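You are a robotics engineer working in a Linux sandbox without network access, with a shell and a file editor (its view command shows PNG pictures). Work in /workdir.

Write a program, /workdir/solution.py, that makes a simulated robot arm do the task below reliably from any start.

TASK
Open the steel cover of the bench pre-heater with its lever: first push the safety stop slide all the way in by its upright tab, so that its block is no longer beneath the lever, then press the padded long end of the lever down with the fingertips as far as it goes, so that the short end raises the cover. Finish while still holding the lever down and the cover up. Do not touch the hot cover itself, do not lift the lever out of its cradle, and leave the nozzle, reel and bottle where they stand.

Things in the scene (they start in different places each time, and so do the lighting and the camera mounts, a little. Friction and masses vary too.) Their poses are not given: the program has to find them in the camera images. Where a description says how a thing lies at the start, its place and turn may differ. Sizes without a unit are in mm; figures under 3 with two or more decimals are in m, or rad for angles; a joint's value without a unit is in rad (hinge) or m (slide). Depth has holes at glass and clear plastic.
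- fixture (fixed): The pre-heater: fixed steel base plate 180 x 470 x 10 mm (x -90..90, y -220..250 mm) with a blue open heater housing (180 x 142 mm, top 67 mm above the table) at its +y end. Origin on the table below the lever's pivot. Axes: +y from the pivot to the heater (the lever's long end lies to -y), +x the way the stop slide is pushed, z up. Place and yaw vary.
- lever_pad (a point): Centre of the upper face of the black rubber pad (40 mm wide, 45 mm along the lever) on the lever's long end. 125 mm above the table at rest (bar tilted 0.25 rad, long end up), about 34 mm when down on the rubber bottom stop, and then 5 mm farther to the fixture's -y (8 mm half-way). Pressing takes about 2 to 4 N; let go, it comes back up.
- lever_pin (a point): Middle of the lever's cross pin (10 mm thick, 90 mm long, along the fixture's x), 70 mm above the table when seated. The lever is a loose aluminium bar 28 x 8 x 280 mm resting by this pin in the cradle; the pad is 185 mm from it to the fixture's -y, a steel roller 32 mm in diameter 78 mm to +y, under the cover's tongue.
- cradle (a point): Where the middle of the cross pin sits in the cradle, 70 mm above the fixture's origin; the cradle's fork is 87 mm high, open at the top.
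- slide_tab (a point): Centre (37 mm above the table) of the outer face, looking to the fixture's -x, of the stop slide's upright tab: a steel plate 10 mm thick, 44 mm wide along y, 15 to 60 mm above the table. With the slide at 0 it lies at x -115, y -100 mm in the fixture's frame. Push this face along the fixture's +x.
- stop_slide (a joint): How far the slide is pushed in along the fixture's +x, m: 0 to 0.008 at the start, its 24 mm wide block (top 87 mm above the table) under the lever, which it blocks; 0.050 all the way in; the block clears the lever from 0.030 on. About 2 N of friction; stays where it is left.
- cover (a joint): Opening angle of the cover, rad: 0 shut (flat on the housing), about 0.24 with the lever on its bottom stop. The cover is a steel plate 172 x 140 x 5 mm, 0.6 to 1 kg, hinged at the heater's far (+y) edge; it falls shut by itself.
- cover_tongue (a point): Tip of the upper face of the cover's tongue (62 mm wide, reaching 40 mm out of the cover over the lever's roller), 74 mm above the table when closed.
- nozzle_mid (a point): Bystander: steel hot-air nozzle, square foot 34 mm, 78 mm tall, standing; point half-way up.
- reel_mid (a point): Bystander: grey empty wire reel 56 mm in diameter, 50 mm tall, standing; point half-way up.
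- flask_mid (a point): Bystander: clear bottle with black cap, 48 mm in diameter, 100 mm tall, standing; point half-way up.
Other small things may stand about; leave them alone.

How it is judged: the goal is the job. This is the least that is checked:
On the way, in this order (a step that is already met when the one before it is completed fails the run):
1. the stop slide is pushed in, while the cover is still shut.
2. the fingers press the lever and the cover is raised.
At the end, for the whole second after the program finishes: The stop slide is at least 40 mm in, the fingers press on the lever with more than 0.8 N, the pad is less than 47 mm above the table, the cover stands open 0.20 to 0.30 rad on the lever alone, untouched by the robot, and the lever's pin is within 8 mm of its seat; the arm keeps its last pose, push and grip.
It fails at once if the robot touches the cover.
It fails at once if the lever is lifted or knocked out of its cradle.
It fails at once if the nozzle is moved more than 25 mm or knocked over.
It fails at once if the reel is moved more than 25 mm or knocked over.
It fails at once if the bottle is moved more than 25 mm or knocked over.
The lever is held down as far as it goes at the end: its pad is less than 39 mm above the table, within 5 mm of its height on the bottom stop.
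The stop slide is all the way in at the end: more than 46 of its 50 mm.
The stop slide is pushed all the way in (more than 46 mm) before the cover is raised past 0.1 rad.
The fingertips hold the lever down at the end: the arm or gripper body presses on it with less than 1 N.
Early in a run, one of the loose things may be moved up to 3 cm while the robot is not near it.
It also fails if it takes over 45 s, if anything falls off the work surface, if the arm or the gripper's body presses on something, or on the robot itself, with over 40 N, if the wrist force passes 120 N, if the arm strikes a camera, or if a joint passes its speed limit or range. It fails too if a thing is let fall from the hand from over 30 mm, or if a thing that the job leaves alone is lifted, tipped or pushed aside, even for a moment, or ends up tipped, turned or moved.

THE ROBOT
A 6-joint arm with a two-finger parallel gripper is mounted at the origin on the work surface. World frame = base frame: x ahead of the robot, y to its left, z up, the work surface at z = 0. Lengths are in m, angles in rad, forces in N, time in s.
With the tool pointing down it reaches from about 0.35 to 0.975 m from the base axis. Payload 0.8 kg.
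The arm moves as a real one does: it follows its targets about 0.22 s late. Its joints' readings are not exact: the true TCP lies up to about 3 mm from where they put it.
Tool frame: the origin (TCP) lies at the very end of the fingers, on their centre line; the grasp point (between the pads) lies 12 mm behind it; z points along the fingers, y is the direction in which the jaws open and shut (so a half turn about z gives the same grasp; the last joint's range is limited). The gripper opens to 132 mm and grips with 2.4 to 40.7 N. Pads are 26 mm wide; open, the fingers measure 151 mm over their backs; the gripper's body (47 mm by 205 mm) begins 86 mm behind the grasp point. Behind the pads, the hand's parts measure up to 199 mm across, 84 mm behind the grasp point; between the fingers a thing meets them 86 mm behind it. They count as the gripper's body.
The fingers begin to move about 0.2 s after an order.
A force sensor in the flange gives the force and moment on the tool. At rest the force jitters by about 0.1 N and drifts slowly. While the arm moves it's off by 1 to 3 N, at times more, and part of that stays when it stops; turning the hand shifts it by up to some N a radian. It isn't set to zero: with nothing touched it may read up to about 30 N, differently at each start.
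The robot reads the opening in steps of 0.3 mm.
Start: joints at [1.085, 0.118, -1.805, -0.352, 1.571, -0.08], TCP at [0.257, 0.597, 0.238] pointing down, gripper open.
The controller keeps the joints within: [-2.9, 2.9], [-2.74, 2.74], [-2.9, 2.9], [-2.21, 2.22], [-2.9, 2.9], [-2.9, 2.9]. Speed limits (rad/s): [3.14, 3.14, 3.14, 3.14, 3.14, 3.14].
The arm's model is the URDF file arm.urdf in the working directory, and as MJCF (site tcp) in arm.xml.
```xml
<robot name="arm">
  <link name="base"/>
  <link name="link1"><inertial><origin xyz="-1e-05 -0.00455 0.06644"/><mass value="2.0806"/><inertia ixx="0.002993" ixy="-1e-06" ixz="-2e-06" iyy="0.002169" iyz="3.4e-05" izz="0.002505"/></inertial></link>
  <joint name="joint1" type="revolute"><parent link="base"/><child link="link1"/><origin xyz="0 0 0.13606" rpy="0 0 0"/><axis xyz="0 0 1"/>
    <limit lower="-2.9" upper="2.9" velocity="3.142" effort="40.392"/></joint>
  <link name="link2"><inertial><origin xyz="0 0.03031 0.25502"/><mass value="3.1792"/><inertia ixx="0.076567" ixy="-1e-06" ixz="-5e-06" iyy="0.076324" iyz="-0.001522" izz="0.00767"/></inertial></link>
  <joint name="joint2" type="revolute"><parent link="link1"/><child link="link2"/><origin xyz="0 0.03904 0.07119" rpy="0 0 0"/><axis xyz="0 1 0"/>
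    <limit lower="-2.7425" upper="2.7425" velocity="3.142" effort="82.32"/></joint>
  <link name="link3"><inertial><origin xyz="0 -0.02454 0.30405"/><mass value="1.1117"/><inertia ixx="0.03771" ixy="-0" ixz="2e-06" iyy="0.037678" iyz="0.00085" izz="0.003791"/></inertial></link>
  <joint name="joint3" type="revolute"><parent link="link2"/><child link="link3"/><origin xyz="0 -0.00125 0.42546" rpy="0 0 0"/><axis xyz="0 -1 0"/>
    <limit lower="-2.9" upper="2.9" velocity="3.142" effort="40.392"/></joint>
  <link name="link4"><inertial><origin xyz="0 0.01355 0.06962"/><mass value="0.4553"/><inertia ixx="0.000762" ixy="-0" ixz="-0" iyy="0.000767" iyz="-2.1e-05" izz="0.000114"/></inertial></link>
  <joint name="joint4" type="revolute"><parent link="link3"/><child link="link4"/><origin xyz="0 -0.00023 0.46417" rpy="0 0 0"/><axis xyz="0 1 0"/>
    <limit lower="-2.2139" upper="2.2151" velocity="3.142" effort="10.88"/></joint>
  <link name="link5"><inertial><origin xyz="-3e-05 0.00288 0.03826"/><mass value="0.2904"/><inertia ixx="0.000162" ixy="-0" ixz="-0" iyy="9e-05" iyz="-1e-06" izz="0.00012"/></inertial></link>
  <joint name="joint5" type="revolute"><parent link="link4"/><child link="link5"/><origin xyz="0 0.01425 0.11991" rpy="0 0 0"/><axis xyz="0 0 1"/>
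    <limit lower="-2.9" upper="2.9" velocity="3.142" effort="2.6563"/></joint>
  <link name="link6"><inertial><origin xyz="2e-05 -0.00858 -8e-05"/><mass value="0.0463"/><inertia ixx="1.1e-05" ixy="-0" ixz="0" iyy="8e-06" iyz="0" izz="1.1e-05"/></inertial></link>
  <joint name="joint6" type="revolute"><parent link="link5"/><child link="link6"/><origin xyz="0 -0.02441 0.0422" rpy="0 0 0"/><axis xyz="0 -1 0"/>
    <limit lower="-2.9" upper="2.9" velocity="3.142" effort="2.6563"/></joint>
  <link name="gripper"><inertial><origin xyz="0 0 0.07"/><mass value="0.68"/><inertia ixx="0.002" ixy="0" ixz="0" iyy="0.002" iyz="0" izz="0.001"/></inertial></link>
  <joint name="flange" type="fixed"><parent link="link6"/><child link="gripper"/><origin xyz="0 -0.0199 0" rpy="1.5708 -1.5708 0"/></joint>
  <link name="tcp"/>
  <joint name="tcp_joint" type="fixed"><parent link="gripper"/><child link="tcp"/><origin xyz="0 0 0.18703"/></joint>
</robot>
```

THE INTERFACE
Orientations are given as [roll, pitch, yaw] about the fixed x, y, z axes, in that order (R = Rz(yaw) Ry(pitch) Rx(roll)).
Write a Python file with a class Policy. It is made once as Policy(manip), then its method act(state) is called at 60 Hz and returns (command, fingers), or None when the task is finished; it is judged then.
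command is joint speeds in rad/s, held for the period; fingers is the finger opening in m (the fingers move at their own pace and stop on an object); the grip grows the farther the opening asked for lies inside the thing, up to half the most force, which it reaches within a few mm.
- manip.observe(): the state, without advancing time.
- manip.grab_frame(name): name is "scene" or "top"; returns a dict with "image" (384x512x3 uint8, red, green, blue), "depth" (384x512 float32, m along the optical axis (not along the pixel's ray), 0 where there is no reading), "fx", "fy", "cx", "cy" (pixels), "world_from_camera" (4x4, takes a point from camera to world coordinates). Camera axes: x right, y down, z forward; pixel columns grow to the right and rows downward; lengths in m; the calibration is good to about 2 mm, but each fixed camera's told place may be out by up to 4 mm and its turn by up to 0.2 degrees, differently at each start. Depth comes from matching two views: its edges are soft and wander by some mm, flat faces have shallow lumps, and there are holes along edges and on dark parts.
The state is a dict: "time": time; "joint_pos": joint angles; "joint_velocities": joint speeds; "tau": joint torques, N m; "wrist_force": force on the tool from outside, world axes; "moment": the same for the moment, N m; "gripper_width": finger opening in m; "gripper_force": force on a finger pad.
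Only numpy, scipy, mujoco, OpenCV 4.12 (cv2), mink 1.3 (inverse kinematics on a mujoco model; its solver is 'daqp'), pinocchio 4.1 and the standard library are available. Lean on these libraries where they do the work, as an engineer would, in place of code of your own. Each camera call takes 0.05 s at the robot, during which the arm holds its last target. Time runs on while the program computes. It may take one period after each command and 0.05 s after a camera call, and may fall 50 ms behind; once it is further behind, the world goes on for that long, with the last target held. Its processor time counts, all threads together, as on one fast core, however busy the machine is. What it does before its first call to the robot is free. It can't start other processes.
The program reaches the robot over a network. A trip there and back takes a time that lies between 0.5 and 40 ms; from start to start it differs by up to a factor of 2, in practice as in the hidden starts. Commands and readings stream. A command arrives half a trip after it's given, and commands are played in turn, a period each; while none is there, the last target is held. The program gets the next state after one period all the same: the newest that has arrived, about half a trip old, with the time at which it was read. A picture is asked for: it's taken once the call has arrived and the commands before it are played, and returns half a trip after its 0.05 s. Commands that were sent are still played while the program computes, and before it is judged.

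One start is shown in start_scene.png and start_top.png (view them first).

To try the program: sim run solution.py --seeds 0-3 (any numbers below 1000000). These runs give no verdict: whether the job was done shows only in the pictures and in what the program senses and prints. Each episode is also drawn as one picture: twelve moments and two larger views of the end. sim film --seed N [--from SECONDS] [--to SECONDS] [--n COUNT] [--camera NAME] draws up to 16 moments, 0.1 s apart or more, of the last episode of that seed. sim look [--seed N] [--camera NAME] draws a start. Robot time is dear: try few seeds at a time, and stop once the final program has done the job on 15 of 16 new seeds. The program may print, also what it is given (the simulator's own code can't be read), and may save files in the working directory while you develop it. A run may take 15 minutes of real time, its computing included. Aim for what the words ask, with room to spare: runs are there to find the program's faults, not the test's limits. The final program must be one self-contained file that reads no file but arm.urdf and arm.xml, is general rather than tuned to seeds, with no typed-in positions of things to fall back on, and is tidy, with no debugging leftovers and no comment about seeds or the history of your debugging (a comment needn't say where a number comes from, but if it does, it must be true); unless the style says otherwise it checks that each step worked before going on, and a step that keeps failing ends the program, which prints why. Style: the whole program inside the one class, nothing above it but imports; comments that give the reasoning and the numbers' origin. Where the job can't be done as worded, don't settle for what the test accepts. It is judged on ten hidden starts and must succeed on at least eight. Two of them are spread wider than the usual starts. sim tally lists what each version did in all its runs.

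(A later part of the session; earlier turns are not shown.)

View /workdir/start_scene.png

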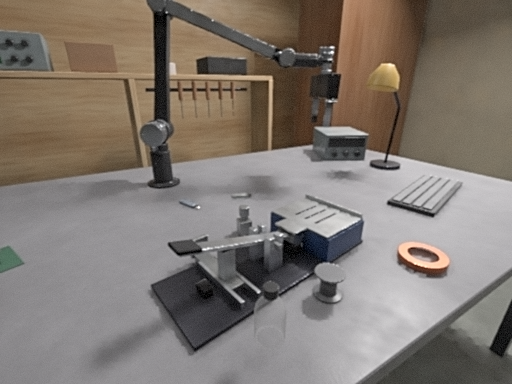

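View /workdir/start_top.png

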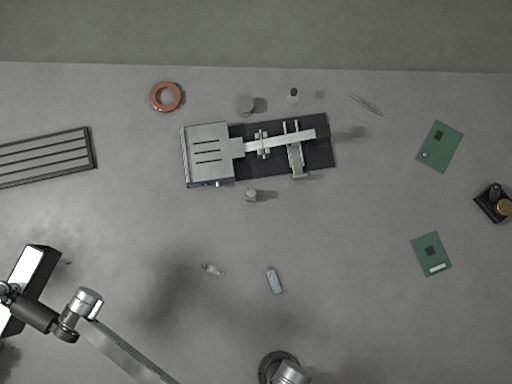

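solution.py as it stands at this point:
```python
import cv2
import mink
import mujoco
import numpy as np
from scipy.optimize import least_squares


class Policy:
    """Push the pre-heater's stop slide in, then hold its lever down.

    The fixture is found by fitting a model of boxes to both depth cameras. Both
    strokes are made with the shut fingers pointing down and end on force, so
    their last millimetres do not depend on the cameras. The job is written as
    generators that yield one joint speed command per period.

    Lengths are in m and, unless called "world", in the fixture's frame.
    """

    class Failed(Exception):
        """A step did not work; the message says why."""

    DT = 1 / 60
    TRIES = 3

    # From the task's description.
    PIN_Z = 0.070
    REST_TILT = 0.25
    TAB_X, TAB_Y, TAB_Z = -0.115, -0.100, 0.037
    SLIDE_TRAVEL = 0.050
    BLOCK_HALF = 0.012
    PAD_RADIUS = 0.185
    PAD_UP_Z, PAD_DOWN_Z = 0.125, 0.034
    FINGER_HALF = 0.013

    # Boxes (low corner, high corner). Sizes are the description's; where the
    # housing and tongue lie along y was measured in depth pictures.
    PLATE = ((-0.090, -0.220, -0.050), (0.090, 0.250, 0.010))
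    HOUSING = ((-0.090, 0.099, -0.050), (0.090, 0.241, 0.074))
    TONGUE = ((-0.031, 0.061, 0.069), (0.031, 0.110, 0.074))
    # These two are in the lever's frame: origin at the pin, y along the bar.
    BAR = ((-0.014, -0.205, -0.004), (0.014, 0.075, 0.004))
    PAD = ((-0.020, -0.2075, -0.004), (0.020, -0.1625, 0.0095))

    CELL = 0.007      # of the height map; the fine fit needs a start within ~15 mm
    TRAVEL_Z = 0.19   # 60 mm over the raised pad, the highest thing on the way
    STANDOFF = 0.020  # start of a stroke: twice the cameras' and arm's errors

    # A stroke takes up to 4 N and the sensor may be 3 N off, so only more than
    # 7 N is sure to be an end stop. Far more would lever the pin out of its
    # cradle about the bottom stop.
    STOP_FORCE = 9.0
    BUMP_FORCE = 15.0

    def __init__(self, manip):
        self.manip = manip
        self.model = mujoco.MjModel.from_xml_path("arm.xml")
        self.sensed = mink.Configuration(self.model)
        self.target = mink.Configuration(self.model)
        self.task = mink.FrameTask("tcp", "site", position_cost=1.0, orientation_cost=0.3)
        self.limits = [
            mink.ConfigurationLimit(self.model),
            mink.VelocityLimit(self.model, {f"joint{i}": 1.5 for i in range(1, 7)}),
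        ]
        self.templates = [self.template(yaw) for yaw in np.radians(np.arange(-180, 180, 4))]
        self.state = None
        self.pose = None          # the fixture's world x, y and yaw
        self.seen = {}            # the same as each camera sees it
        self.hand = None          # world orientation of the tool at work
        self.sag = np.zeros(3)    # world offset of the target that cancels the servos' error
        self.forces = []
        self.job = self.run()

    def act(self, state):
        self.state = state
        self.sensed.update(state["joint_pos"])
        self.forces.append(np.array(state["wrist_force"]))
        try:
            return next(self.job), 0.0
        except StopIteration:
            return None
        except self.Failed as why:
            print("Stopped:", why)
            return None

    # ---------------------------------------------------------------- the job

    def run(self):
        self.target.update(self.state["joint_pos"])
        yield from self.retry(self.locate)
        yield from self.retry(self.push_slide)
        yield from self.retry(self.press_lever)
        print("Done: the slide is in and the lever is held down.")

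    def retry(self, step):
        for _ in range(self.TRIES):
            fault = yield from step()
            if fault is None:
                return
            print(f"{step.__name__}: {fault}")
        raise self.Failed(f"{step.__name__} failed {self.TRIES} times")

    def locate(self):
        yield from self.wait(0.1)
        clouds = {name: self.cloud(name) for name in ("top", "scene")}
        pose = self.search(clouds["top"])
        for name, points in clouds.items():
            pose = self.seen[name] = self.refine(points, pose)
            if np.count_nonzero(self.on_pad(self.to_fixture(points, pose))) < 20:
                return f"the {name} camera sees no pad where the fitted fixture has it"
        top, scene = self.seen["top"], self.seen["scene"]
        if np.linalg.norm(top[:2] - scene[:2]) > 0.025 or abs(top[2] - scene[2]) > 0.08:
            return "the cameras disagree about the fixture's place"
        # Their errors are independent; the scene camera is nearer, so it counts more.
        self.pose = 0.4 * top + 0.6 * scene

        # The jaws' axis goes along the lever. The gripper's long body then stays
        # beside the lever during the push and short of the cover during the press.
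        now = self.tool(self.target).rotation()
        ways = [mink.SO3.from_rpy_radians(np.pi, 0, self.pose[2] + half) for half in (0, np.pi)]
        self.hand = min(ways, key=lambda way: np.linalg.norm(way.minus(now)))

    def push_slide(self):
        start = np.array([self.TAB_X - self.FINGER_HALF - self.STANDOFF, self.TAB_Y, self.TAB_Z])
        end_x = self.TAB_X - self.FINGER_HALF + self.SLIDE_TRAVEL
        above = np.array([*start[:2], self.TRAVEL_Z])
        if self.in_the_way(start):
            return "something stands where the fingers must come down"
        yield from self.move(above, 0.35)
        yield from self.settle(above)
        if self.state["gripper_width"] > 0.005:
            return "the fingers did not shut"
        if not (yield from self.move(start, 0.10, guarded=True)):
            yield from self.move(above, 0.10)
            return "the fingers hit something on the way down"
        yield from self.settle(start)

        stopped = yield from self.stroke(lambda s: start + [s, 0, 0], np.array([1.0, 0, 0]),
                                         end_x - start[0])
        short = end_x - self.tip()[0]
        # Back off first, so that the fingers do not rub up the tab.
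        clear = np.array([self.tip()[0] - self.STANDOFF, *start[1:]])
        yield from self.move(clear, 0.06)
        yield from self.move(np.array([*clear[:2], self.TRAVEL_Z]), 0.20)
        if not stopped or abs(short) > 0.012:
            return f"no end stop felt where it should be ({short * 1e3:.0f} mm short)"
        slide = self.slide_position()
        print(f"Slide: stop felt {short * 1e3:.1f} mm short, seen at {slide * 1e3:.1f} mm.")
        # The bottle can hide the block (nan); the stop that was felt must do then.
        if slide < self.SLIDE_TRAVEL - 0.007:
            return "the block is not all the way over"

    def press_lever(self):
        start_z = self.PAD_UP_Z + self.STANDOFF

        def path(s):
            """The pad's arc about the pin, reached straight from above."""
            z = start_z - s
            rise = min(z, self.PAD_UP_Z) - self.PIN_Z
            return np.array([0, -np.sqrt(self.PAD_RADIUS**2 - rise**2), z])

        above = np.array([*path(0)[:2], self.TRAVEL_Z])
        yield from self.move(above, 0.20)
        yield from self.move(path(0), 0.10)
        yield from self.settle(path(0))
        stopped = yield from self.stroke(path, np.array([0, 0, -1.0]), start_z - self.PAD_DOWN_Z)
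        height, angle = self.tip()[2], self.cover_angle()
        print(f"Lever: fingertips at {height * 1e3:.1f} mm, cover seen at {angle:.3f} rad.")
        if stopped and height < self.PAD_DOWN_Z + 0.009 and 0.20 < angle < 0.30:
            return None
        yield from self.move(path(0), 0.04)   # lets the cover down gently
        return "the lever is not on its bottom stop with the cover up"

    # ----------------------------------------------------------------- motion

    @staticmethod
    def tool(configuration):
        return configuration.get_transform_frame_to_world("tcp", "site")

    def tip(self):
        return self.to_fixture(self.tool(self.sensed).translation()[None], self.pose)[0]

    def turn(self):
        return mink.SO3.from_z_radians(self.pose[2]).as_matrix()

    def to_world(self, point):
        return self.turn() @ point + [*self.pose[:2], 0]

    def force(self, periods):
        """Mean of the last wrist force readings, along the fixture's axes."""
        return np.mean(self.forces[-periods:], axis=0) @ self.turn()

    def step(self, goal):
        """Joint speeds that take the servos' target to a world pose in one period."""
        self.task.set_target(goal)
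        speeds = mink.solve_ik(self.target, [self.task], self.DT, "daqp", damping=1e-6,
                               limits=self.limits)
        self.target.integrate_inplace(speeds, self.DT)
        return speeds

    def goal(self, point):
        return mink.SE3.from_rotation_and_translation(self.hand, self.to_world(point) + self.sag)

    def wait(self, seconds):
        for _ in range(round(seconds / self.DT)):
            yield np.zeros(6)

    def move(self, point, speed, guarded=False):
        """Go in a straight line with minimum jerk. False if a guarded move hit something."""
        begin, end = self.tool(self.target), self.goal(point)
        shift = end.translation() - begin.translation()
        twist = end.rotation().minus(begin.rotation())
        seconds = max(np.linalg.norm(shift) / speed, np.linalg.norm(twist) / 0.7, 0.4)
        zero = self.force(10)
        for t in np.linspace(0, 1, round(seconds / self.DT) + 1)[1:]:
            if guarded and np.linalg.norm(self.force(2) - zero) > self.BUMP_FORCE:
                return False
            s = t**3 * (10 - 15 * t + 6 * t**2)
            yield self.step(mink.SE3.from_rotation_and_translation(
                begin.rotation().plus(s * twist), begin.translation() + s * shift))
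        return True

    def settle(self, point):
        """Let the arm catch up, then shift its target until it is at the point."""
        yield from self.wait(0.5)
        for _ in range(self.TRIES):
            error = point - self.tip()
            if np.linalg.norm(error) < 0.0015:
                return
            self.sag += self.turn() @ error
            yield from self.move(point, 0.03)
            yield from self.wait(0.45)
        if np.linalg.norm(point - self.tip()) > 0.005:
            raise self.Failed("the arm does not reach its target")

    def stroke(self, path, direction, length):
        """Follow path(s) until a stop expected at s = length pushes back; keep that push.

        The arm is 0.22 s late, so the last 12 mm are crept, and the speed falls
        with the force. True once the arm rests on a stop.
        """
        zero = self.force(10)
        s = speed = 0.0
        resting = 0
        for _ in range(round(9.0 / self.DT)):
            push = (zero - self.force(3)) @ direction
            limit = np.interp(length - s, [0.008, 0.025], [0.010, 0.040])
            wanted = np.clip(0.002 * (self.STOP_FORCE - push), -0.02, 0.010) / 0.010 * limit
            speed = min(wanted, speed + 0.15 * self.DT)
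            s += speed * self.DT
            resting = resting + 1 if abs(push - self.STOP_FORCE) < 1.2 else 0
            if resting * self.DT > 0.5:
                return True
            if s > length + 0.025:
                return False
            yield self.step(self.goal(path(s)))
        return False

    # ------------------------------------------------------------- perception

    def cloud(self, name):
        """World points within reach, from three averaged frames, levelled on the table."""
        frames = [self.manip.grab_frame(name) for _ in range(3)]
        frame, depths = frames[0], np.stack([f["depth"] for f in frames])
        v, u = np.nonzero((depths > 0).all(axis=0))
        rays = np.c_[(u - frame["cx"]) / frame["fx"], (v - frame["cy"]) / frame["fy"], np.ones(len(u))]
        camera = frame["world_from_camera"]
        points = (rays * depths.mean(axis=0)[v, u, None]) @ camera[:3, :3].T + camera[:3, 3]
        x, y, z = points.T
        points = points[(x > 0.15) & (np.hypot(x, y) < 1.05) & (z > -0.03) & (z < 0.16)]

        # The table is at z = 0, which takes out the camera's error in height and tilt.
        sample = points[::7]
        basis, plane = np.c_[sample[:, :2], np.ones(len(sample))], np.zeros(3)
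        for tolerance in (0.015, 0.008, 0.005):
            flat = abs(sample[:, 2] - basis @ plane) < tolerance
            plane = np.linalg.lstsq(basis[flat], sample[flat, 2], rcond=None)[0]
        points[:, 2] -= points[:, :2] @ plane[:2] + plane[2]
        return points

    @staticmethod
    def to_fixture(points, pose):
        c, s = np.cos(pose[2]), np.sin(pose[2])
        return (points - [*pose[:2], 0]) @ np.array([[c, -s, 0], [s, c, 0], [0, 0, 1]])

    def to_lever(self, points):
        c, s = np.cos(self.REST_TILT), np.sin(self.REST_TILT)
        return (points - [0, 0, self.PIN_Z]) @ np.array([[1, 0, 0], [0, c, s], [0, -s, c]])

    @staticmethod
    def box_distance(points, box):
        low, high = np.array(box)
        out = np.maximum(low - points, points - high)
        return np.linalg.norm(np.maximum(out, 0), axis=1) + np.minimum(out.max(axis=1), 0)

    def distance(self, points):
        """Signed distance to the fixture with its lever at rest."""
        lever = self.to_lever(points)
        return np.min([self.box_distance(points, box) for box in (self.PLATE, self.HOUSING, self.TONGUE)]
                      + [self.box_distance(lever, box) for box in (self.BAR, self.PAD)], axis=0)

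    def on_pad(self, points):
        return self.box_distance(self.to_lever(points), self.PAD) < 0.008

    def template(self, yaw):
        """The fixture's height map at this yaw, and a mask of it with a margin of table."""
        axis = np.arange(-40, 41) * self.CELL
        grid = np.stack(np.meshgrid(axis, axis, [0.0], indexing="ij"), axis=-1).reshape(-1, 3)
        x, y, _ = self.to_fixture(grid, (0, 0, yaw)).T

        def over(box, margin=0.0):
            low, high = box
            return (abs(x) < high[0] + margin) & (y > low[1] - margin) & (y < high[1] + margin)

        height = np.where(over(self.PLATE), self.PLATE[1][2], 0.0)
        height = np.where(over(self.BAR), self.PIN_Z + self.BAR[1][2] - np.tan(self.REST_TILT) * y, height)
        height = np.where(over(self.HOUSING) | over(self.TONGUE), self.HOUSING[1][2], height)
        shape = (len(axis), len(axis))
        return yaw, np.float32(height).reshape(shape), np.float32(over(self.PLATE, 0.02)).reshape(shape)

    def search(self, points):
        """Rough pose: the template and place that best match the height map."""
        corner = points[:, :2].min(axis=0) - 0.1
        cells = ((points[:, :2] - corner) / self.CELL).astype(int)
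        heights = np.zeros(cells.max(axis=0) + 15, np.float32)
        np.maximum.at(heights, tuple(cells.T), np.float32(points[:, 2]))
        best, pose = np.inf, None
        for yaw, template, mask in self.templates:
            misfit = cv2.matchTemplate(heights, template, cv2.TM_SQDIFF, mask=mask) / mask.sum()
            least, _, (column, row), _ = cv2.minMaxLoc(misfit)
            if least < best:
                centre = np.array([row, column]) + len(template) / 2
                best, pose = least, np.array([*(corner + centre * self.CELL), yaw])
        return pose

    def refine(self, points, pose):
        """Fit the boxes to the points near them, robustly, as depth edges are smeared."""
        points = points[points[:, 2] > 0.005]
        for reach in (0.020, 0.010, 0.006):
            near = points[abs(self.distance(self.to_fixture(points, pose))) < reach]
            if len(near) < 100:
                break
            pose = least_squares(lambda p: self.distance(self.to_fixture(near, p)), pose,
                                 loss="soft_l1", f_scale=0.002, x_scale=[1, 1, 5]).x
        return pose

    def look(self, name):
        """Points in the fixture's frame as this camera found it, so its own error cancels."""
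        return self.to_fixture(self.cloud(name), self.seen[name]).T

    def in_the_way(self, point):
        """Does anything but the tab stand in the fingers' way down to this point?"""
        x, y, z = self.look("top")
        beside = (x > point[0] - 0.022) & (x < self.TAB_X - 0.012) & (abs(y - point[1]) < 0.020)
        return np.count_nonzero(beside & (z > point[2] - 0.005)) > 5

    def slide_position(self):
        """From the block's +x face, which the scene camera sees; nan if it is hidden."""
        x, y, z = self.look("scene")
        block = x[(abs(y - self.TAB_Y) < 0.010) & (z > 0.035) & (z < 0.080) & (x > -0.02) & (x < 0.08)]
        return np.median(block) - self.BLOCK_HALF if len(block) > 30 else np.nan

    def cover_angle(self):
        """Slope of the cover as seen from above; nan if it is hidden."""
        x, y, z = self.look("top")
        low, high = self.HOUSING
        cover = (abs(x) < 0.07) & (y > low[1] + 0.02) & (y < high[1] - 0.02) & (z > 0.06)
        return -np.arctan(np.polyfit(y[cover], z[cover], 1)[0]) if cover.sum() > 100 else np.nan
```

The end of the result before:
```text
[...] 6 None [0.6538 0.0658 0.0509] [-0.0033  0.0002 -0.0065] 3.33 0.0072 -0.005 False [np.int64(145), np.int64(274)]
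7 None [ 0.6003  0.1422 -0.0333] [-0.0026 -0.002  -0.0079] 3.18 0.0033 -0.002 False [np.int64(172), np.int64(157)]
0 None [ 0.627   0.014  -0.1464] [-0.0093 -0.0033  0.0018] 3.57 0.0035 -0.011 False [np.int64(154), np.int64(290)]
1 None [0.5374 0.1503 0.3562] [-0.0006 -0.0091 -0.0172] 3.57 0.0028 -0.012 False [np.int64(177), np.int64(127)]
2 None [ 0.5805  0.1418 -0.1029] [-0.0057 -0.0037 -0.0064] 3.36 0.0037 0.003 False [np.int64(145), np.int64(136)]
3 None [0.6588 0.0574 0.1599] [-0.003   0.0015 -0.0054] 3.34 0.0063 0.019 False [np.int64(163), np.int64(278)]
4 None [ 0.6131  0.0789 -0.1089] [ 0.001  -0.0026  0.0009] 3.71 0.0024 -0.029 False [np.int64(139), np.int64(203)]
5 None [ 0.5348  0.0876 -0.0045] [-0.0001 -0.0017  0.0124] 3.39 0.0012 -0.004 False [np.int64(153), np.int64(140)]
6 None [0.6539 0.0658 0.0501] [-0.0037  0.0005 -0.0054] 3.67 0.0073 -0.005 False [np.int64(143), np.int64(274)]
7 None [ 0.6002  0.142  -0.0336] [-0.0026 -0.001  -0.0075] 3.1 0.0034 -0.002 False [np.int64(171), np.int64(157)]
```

```bash
cd /workdir; sed -i 's/for reach in (0.020, 0.010, 0.006)/for reach in (0.020, 0.010)/' solution.py; cat solution.py wrap.txt > dev.py; sim run dev.py --seeds 0; ls pics data
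cat > lg.py <<'E'
import sys,pickle,numpy as np
np.set_printoptions(suppress=True,linewidth=200,precision=1)
L=pickle.load(open(f'data/log_{sys.argv[1]}.pkl','rb'))[0]
for r in L[::int(sys.argv[2])]: print('%.2f'%r[0],r[1:4]*1e3,r[4:7]*1e3,r[7:10]-L[0,7:10],'%.1f'%(r[10]*1e3))
E
```

```text
seed 0: ran (27.81 s, 1.38 s of it while the program computed)
  peaks (forces smoothed over 0.04 s; joint_speed as a share of its limit): {'wrist_N': 15.28, 'joint_speed': 0.45}
  printed:
    Slide: stop felt -1.9 mm short, seen at 51.2 mm.
    Lever: fingertips at 39.8 mm, cover seen at 0.201 rad.
    Done: the slide is in and the lever is held down.
    key 0.6312 pose [ 0.6265  0.0143 -0.1485] diff [-0.0078 -0.0045  0.0061] sag [-0.0078  0.0039 -0.0122]
seed 0 drawn, picture: /workdir/pics/film_9_0.png
1 run
data:
log_0.6312.pkl
s0.pkl
s1.pkl
s2.pkl
s3.pkl
s4.pkl
s5.pkl
s6.pkl
s7.pkl

pics:
a.png
all_scene.png
all_top.png
b.png
film_9_0.png
scene.png
top.png
```

View /workdir/pics/film_9_0.png

```bash
cd /workdir; python3 lg.py 0.6312 8
```

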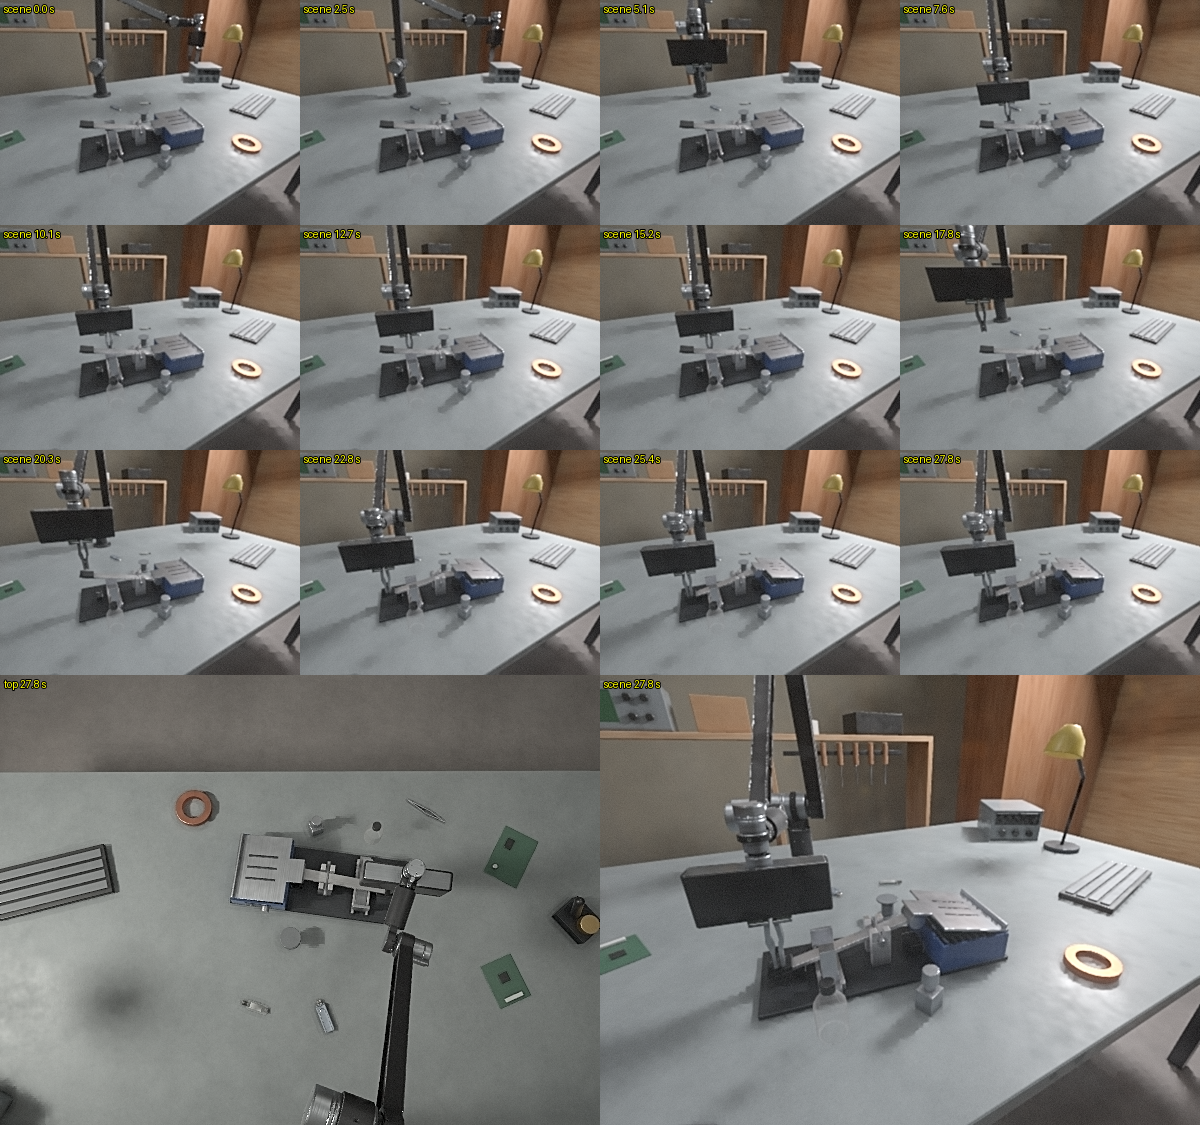

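```text
0.10 [-454.9  512.6  222. ] [-454.2  514.6  225. ] [0. 0. 0.] 132.4
2.09 [-454.3  514.3  224.6] [-453.   512.1  224.9] [0.5 0.5 0.8] 0.3
2.23 [-454.4  514.2  223.8] [-446.9  499.9  224.2] [-0.3  0.4  0.1] 0.3
2.36 [-453.2  513.3  232.2] [-433.5  473.1  222.6] [0.1 1.2 0.2] 0.3
2.49 [-441.5  494.9  234.3] [-412.2  430.2  220.2] [-0.4  0.8  0. ] 0.3
2.62 [-424.7  462.6  233.4] [-383.4  372.5  216.9] [0.6 0.8 0.5] 0.3
2.76 [-398.6  415.2  231.7] [-348.8  303.1  212.9] [ 2.   3.1 -0.8] 0.3
2.89 [-365.3  354.6  229.3] [-310.8  226.8  208.6] [ 1.8 -1.1  1.6] 0.3
3.02 [-326.9  284.6  226.5] [-272.1  149.1  204.2] [ 2.4 -1.8  3.5] 0.3
3.16 [-287.3  209.2  221.7] [-235.5   75.6  200. ] [ 2.4 -0.8 -0.2] 0.3
3.29 [-248.6  132.8  216.7] [-203.6   11.5  196.3] [ 4.4 -1.4  0.4] 0.3
3.42 [-214.7   61.3  212. ] [-178.3  -39.1  193.5] [ 3.1 -1.9  1.4] 0.3
3.56 [-187.9   -0.5  207.7] [-161.   -74.   191.5] [ 6.1 -3.8  0.7] 0.3
3.69 [-171.6  -49.6  199.7] [-151.4  -93.1  190.4] [ 4.5 -5.   0.6] 0.3
3.83 [-157.6  -80.2  199.4] [-148.2  -99.6  190. ] [ 5.9 -4.2  1. ] 0.3
3.96 [-150.2  -95.5  198.4] [-148. -100.  190.] [ 4.4 -3.4  0.3] 0.3
4.09 [-144.3  -99.9  200.8] [-148. -100.  190.] [ 4.7 -3.4  0.8] 0.3
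4.22 [-142.  -100.4  201.4] [-148. -100.  190.] [ 4.8 -3.4  0.7] 0.3
4.36 [-140.9 -100.2  201.9] [-148. -100.  190.] [ 4.5 -3.2  0.2] 0.3
4.49 [-140.5 -100.2  202. ] [-141.  -100.2  201.4] [ 4.4 -3.2  0.2] 0.3
4.62 [-140.2 -100.1  202.1] [-143.8 -100.1  196.8] [ 4.4 -3.5  0.4] 0.3
4.76 [-138.8 -100.3  203.2] [-147.2 -100.   191.2] [ 4.4 -3.6  0.5] 0.3
4.89 [-140.9 -100.5  198.7] [-148. -100.  190.] [ 5.2 -3.5  1.3] 0.3
5.03 [-144.9 -100.3  192.1] [-148. -100.  190.] [ 4.8 -3.4  0.7] 0.3
5.16 [-146.2 -100.3  190.6] [-148. -100.  190.] [ 4.5 -3.8  0.6] 0.3
5.29 [-146.7 -100.3  190.4] [-148. -100.  190.] [ 4.9 -3.6  1.2] 0.3
5.42 [-147.  -100.3  190.3] [-148.  -100.   189.6] [ 4.9 -3.6  1. ] 0.3
5.56 [-147.1 -100.3  190.2] [-148.  -100.   185.8] [ 5.1 -3.5  1.3] 0.3
5.69 [-146.9 -100.3  189.4] [-148.  -100.   175.9] [ 4.9 -3.6  1.5] 0.3
5.83 [-146.2 -100.2  184. ] [-148.  -100.   159.5] [ 5.1 -3.8  1.7] 0.3
5.96 [-146.3 -100.2  170.2] [-148. -100.  138.] [ 5.4 -3.2  1.6] 0.3
6.09 [-145.7 -100.3  152. ] [-148.  -100.   113.5] [ 5.1 -2.8  1.1] 0.3
6.22 [-145.1 -100.4  129.7] [-148.  -100.    89.1] [ 4.2 -4.6  1.5] 0.3
6.36 [-144.5 -100.4  105.8] [-148.  -100.    67.5] [ 4.8 -3.7  1.2] 0.3
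6.49 [-144.1 -100.5   82.8] [-148.  -100.    51.1] [ 3.9 -3.5  0.2] 0.3
6.62 [-144.  -100.5   63.4] [-148.  -100.    41.2] [ 4.4 -3.4  1.2] 0.3
6.76 [-143.9 -100.5   49.4] [-148.  -100.    37.4] [ 4.6 -3.6  1.2] 0.3
6.89 [-143.9 -100.5   41.3] [-148. -100.   37.] [ 4.9 -3.5  1.7] 0.3
7.03 [-143.8 -100.5   37.8] [-148. -100.   37.] [ 4.8 -3.5  1. ] 0.3
7.16 [-143.8 -100.5   36.6] [-148. -100.   37.] [ 4.7 -3.1  1.5] 0.3
7.29 [-143.9 -100.5   36.1] [-148. -100.   37.] [ 4.6 -3.1  1. ] 0.3
7.42 [-144.1 -100.5   35.8] [-144.1 -100.4   36. ] [ 4.7 -3.3  0.9] 0.3
7.56 [-144.2 -100.5   35.7] [-146.  -100.2   36.5] [ 5.1 -3.3  1.1] 0.3
7.69 [-145.6 -100.3   34.7] [-147.9 -100.    37. ] [ 5.  -3.   1.2] 0.3
7.83 [-147.7 -100.1   33.9] [-148. -100.   37.] [ 5.1 -3.1  0.6] 0.3
7.96 [-147.8 -100.1   35.3] [-148. -100.   37.] [ 5.  -3.3  0.8] 0.3
8.09 [-148.1 -100.    36. ] [-148. -100.   37.] [ 5.1 -3.1  0.9] 0.3
8.22 [-148.1 -100.    36.5] [-148. -100.   37.] [ 5.1 -3.3  0.9] 0.3
8.36 [-148.2 -100.1   36.6] [-146.1 -100.    37. ] [ 5.  -3.6  0.8] 0.3
8.49 [-148.3 -100.1   36.5] [-141.7 -100.    37. ] [ 5.1 -3.4  0.7] 0.3
8.62 [-148.1 -100.1   35.5] [-136.3 -100.    37. ] [ 4.8 -3.9  0.4] 0.3
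8.76 [-142.4 -100.7   36.1] [-131. -100.   37.] [ 5.4 -2.9  0.8] 0.3
8.89 [-135.9 -101.3   36.6] [-125.7 -100.    37. ] [ 4.2 -3.8  0.8] 0.3
9.03 [-130.  -101.    36.7] [-120.3 -100.    37. ] [ 4.3 -3.8  1.2] 0.3
9.16 [-124.5 -100.5   36.7] [-115. -100.   37.] [ 4.7 -3.3  0.9] 0.3
9.29 [-120.3 -100.6   36. ] [-109.7 -100.    37. ] [ 2.4 -3.6  2.2] 0.3
9.43 [-114.9 -100.5   36. ] [-104.3 -100.    37. ] [ 2.  -3.5  2.3] 0.3
9.56 [-109.5 -100.5   36. ] [ -99.3 -100.    37. ] [ 2.4 -3.7  1.3] 0.3
9.69 [-104.2 -100.4   36.1] [ -95.3 -100.    37. ] [ 2.4 -4.   0.9] 0.3
9.82 [ -99.6 -100.4   36.1] [ -92.1 -100.    37. ] [ 2.6 -3.9  0.3] 0.3
9.96 [ -95.9 -100.4   36.1] [ -89.6 -100.    37. ] [ 2.  -4.2 -0.1] 0.3
10.09 [ -92.9 -100.3   36.1] [ -87.6 -100.    37. ] [ 2.3 -3.9 -0.5] 0.3
10.22 [ -90.5 -100.3   36.2] [ -86.1 -100.    37. ] [ 1.8 -3.8 -0.8] 0.3
10.36 [ -88.  -100.1   36.8] [ -84.7 -100.    37. ] [ 2.5 -4.5 -0.8] 0.3
10.49 [-86.2 -99.9  37.1] [ -83.4 -100.    37. ] [ 2.4 -4.1 -1. ] 0.3
10.62 [-84.7 -99.9  37.2] [ -82.1 -100.    37. ] [ 2.5 -4.1 -0.7] 0.3
10.76 [-83.4 -99.9  37.2] [ -80.7 -100.    37. ] [ 2.2 -4.3 -0.5] 0.3
10.89 [-82.  -99.9  37.2] [ -79.4 -100.    37. ] [ 2.4 -4.1 -0.5] 0.3
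11.03 [-80.7 -99.9  37.2] [ -78.1 -100.    37. ] [ 2.4 -4.  -0.8] 0.3
11.16 [-79.4 -99.8  37.2] [ -76.7 -100.    37. ] [ 1.9 -3.9 -1.1] 0.3
11.29 [-78.  -99.9  37.2] [ -75.4 -100.    37. ] [ 1.9 -4.2 -1.2] 0.3
11.43 [-76.7 -99.9  37.2] [ -74.1 -100.    37. ] [ 2.3 -4.3 -1.5] 0.3
11.56 [-76.1 -99.9  37.1] [ -73. -100.   37.] [-3.1 -3.9  4.2] 0.3
11.69 [-76.1 -99.9  37. ] [ -73.4 -100.    37. ] [-8.2 -3.7  9.4] 0.3
11.82 [-76.1 -99.9  37. ] [ -74.6 -100.    37. ] [-8.4 -3.6  9.9] 0.3
11.96 [-76.1 -99.9  37. ] [ -75.8 -100.    37. ] [-8.4 -3.6  9.7] 0.3
12.09 [-76.1 -99.9  37. ] [ -77. -100.   37.] [-8.3 -3.5  9.8] 0.3
12.22 [-76.1 -99.9  37. ] [ -78.2 -100.    37. ] [-8.7 -3.4  9.7] 0.3
12.36 [-76.1 -99.9  37.1] [ -79.4 -100.    37. ] [-7.  -3.7  7.8] 0.3
12.49 [-76.1 -99.9  37.1] [ -79.9 -100.    37. ] [-4.3 -3.7  4.6] 0.3
12.62 [-76.1 -99.9  37.1] [ -79.7 -100.    37. ] [-1.5 -4.   2.2] 0.3
12.76 [-76.2 -99.8  37.1] [ -79. -100.   37.] [-1.2 -4.   2.1] 0.3
12.89 [-76.2 -99.9  37.1] [ -78.3 -100.    37. ] [-1.3 -4.   2.1] 0.3
13.03 [-76.2 -99.9  37.2] [ -77.5 -100.    37. ] [-1.2 -4.1  2. ] 0.3
13.16 [-76.2 -99.8  37.1] [ -76.8 -100.    37. ] [-1.2 -4.1  2.1] 0.3
13.29 [-76.1 -99.9  37.2] [ -76. -100.   37.] [-1.3 -3.9  2.1] 0.3
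13.43 [-76.2 -99.9  37.2] [ -75.3 -100.    37. ] [-1.2 -4.   2.1] 0.3
13.56 [-76.2 -99.8  37.2] [ -74.6 -100.    37. ] [-1.2 -4.1  2.1] 0.3
13.69 [-76.2 -99.9  37.1] [ -73.9 -100.    37. ] [-1.6 -3.8  2.8] 0.3
13.82 [-76.2 -99.9  37. ] [ -73.6 -100.    37. ] [-4.3 -3.8  6.1] 0.3
13.96 [-76.1 -99.9  37. ] [ -74.1 -100.    37. ] [-6.5 -3.7  7.9] 0.3
14.09 [-76.1 -99.9  37. ] [ -74.7 -100.    37. ] [-6.3 -3.7  7.6] 0.3
14.22 [-76.1 -99.9  37. ] [ -75.4 -100.    37. ] [-6.3 -3.5  7.7] 0.3
14.36 [-76.1 -99.9  37.1] [ -76. -100.   37.] [-6.4 -3.7  7.6] 0.3
14.49 [-76.1 -99.9  37. ] [ -76.6 -100.    37. ] [-6.3 -3.6  7.7] 0.3
14.62 [-76.1 -99.9  37. ] [ -77.3 -100.    37. ] [-6.3 -3.8  7.6] 0.3
14.76 [-76.1 -99.9  37.1] [ -77.9 -100.    37. ] [-6.2 -3.7  7.7] 0.3
14.89 [-76.1 -99.9  37.1] [ -78.5 -100.    37. ] [-6.4 -3.7  8. ] 0.3
15.03 [-76.1 -99.9  37.1] [ -79.2 -100.    37. ] [-5.9 -3.9  7.1] 0.3
15.16 [-76.1 -99.9  37.1] [ -79.4 -100.    37. ] [-4.  -3.8  4.7] 0.3
15.29 [-76.1 -99.9  37.1] [ -79.3 -100.    37. ] [-3.3 -3.7  3.7] 0.3
15.43 [-76.1 -99.9  37.1] [ -79.1 -100.    37. ] [-3.  -4.   3.7] 0.3
15.56 [-76.1 -99.9  37.1] [ -78.9 -100.    37. ] [-3.2 -4.1  3.7] 0.3
15.69 [-76.2 -99.9  37.1] [ -81.5 -100.    37. ] [-3.2 -4.   3.6] 0.3
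15.82 [-76.2 -99.7  37.4] [ -91.4 -100.    37. ] [ 2.8 -4.2 -1.2] 0.3
15.96 [-78.1 -95.8  41.7] [ -96.1 -100.    37. ] [ 5.6 -3.1  1.2] 0.3
16.09 [-89.6 -97.   38.5] [ -96.1 -100.    41.2] [ 5.1 -2.9  0.7] 0.3
16.23 [-93.4 -96.7  40.7] [ -96.2 -100.    67.5] [ 5.4 -3.4  0.1] 0.3
16.36 [-97.6 -98.2  53.7] [ -96.2 -100.   113.5] [ 5.9 -4.1 -0.2] 0.3
16.49 [-103.1 -100.4   81.5] [ -96.2 -100.   159.5] [ 4.3 -3.3 -0.5] 0.3
16.62 [-100.4  -99.8  125.3] [ -96.1 -100.   185.8] [ 5.  -3.1  0. ] 0.3
16.76 [-100.3  -99.8  160.9] [ -96.1 -100.   190. ] [ 4.4 -2.9  1.3] 0.3
17.05 [-101.7  -99.3  185.7] [ -86.9 -107.4  190. ] [ 4.9 -3.6  1. ] 0.3
17.18 [ -95.6 -100.9  190.9] [ -55.4 -132.5  190. ] [ 3.4 -3.3  0.7] 0.3
17.32 [ -75.7 -115.6  193.1] [ -18.9 -161.6  190. ] [ 3.2 -3.7  0.8] 0.3
17.45 [ -45.  -138.2  194.1] [  -1.  -175.8  190. ] [ 4.3 -3.4 -0.2] 0.3
17.58 [ -20.5 -162.3  194.6] [  -0.  -176.6  188.8] [ 5.4 -2.6  0.2] 0.3
17.72 [  -9.  -172.8  193.3] [  -0.  -176.6  172.2] [ 3.7 -2.8  1.1] 0.3
17.85 [  -3.8 -173.8  184.6] [  -0.  -176.6  150.1] [ 4.7 -2.6  0.7] 0.3
17.98 [   2.2 -173.9  171.9] [  -0.  -176.6  145. ] [ 4.1 -2.8  2.1] 0.3
18.12 [  -1.6 -175.2  154.5] [  -0.  -176.6  145. ] [ 4.7 -3.1  0.1] 0.3
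18.25 [  -0.8 -176.6  150.9] [  -0.  -176.6  145. ] [ 4.4 -3.8  1.1] 0.3
18.38 [  -1.8 -177.2  148.4] [  -0.  -176.6  145. ] [ 5.2 -3.2  1.3] 0.3
18.52 [  -1.9 -177.6  147.9] [  -1.8 -177.5  148. ] [ 4.9 -3.6  1.3] 0.3
18.65 [  -2.2 -177.6  147.3] [  -1.1 -177.2  146.8] [ 4.9 -3.3  1. ] 0.3
18.78 [  -1.9 -177.7  146.5] [  -0.1 -176.7  145.2] [ 4.8 -3.2  1.5] 0.3
18.92 [  -1.7 -177.7  144.7] [  -0.  -176.6  145. ] [ 5.1 -3.4  1.1] 0.3
19.05 [  -1.4 -177.8  143.8] [  -0.  -176.6  145. ] [ 5.2 -3.7  1.2] 0.3
19.18 [  -1.3 -177.8  143.4] [  -0.  -176.6  145. ] [ 4.9 -3.6  1.3] 0.3
19.32 [  -1.2 -177.8  143.3] [  -0.  -176.6  145. ] [ 5.  -3.5  1. ] 0.3
19.45 [  -1.2 -177.4  143.3] [  -1.  -177.5  143.7] [ 4.7 -3.4  1.2] 0.3
19.58 [  -1.1 -176.8  143.3] [  -0.3 -176.9  144.6] [ 5.2 -3.3  1. ] 0.3
19.72 [  -1.  -175.9  143.3] [  -0.  -176.6  145. ] [ 4.7 -3.5  1.3] 0.3
19.85 [  -1.4 -175.2  143. ] [  -0.  -176.6  145. ] [ 4.8 -3.7  0.9] 0.3
19.98 [  -1.4 -174.9  143. ] [  -0.  -176.6  145. ] [ 4.8 -3.7  0.9] 0.3
20.12 [  -0.1 -175.2  144.6] [  -0.  -176.6  145. ] [ 4.8 -3.3  1. ] 0.3
20.25 [   0.3 -175.2  145.1] [  -0.  -176.6  144.4] [ 4.7 -3.2  0.7] 0.3
20.38 [   0.5 -175.3  145.3] [  -0.  -176.6  141.2] [ 4.7 -3.3  0.9] 0.3
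20.52 [   0.7 -175.2  143.5] [  -0.  -176.6  136. ] [ 4.5 -3.4  0.8] 0.3
20.65 [   2.9 -175.7  142. ] [  -0.  -176.6  130.7] [ 5.  -3.4  1. ] 0.3
20.78 [   4.8 -176.1  139.1] [  -0.  -176.6  125.3] [ 4.4 -3.6  1.6] 0.3
20.92 [   3.2 -175.8  132. ] [  -0.  -178.1  120. ] [ 4.3 -3.7  0.3] 0.3
21.05 [   2.7 -176.7  126. ] [  -0.  -179.5  114.7] [ 4.5 -3.5  2. ] 0.3
21.18 [   3.2 -177.8  121.3] [  -0.  -180.8  109.3] [ 4.5 -3.4  3.9] 0.3
21.32 [   2.9 -179.5  115.4] [  -0.  -181.8  104. ] [ 4.7 -2.8  3. ] 0.3
21.45 [   2.  -181.   108.9] [  -0.  -182.8   98.7] [ 5.1 -3.3  3.2] 0.3
21.58 [   1.7 -182.1  103.1] [  -0.  -183.5   93.3] [ 4.8 -3.2  3. ] 0.3
21.72 [   1.5 -183.1   97.4] [  -0.  -184.1   88. ] [ 5.1 -3.4  3.3] 0.3
21.85 [   1.5 -183.9   92. ] [  -0.  -184.6   82.7] [ 5.7 -3.4  4.1] 0.3
21.98 [   1.6 -184.5   86.6] [  -0.  -184.9   77.3] [ 4.6 -3.7  3.5] 0.3
22.12 [   1.8 -184.9   81.3] [  -0. -185.   72.] [ 5.3 -4.1  3.5] 0.3
22.25 [   1.9 -185.1   76. ] [  -0.  -185.    66.7] [ 4.4 -4.2  3.6] 0.3
22.38 [   1.9 -185.1   70.5] [  -0.  -184.8   61.3] [ 4.9 -3.7  3.4] 0.3
22.52 [   1.9 -185.    65. ] [  -0.  -184.5   56.2] [ 4.8 -3.6  3.7] 0.3
22.65 [   2.  -184.7   59.6] [  -0.  -184.1   51.9] [ 4.6 -4.5  3.5] 0.3
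22.78 [   2.  -184.3   54.9] [  -0.  -183.8   48.6] [ 5.  -4.2  2.9] 0.3
22.92 [   2.1 -184.    51. ] [  -0.  -183.4   46. ] [ 4.9 -3.8  3.8] 0.3
23.05 [   2.2 -183.5   47.9] [  -0.  -183.2   44. ] [ 4.6 -4.6  3.9] 0.3
23.18 [   2.2 -183.2   45.4] [  -0.  -182.9   42.3] [ 4.5 -4.3  3. ] 0.3
23.32 [   2.2 -182.8   43.4] [  -0.  -182.7   41. ] [ 4.8 -4.2  3.2] 0.3
23.45 [   2.2 -182.6   41.8] [  -0.  -182.5   39.7] [ 4.6 -4.5  3.3] 0.3
23.58 [   2.3 -182.3   40.4] [  -0.  -182.3   38.3] [ 5.2 -4.4  3.2] 0.3
23.72 [   2.8 -182.4   40. ] [  -0.  -182.1   37.1] [ 2.3 -4.4  6.8] 0.3
23.85 [   3.5 -182.3   39.8] [  -0.  -182.    36.7] [ 0.7 -4.1  9.5] 0.3
23.98 [   3.9 -182.3   39.7] [  -0.  -182.    36.7] [-0.2 -4.2 10.8] 0.3
24.12 [   4.  -182.2   39.7] [  -0.  -182.    37.1] [-0.8 -3.9 11.3] 0.3
24.25 [   4.  -182.3   39.7] [  -0.  -182.1   37.4] [-0.7 -4.  11.3] 0.3
24.38 [   4.  -182.3   39.7] [  -0.  -182.2   37.8] [-0.8 -4.2 11.1] 0.3
24.52 [   4.  -182.3   39.7] [  -0.  -182.2   38.1] [-0.8 -4.  11.3] 0.3
24.65 [   4.  -182.3   39.7] [  -0.  -182.3   38.5] [-0.9 -4.1 11.3] 0.3
24.78 [   4.  -182.3   39.7] [  -0.  -182.4   38.8] [-0.9 -4.1 11.1] 0.3
24.92 [   4.  -182.3   39.7] [  -0.  -182.4   39.2] [-0.5 -4.1 11.1] 0.3
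25.05 [   4.  -182.3   39.7] [  -0.  -182.5   39.6] [-0.  -4.2 11.1] 0.3
25.18 [   3.9 -182.3   39.7] [  -0.  -182.5   39.9] [ 0.  -4.3 11.1] 0.3
25.32 [   3.9 -182.3   39.7] [  -0.  -182.6   40.2] [ 0.3 -4.3 11. ] 0.3
25.45 [   3.9 -182.2   39.7] [  -0.  -182.6   40.5] [ 0.6 -4.3 11.1] 0.3
25.58 [   3.9 -182.2   39.7] [  -0.  -182.7   40.9] [ 1.  -4.3 10.8] 0.3
25.72 [   3.9 -182.2   39.7] [  -0.  -182.7   41.2] [ 0.8 -4.2 10.9] 0.3
25.85 [   3.9 -182.2   39.7] [  -0.  -182.8   41.5] [ 1.4 -4.6 10.8] 0.3
25.98 [   3.8 -182.3   39.8] [  -0.  -182.8   41.6] [ 2.4 -4.6  9.7] 0.3
26.12 [   3.8 -182.3   39.8] [  -0.  -182.8   41.5] [ 2.8 -4.7  9.3] 0.3
26.25 [   3.8 -182.2   39.8] [  -0.  -182.8   41.3] [ 3.  -4.6  9.3] 0.3
```

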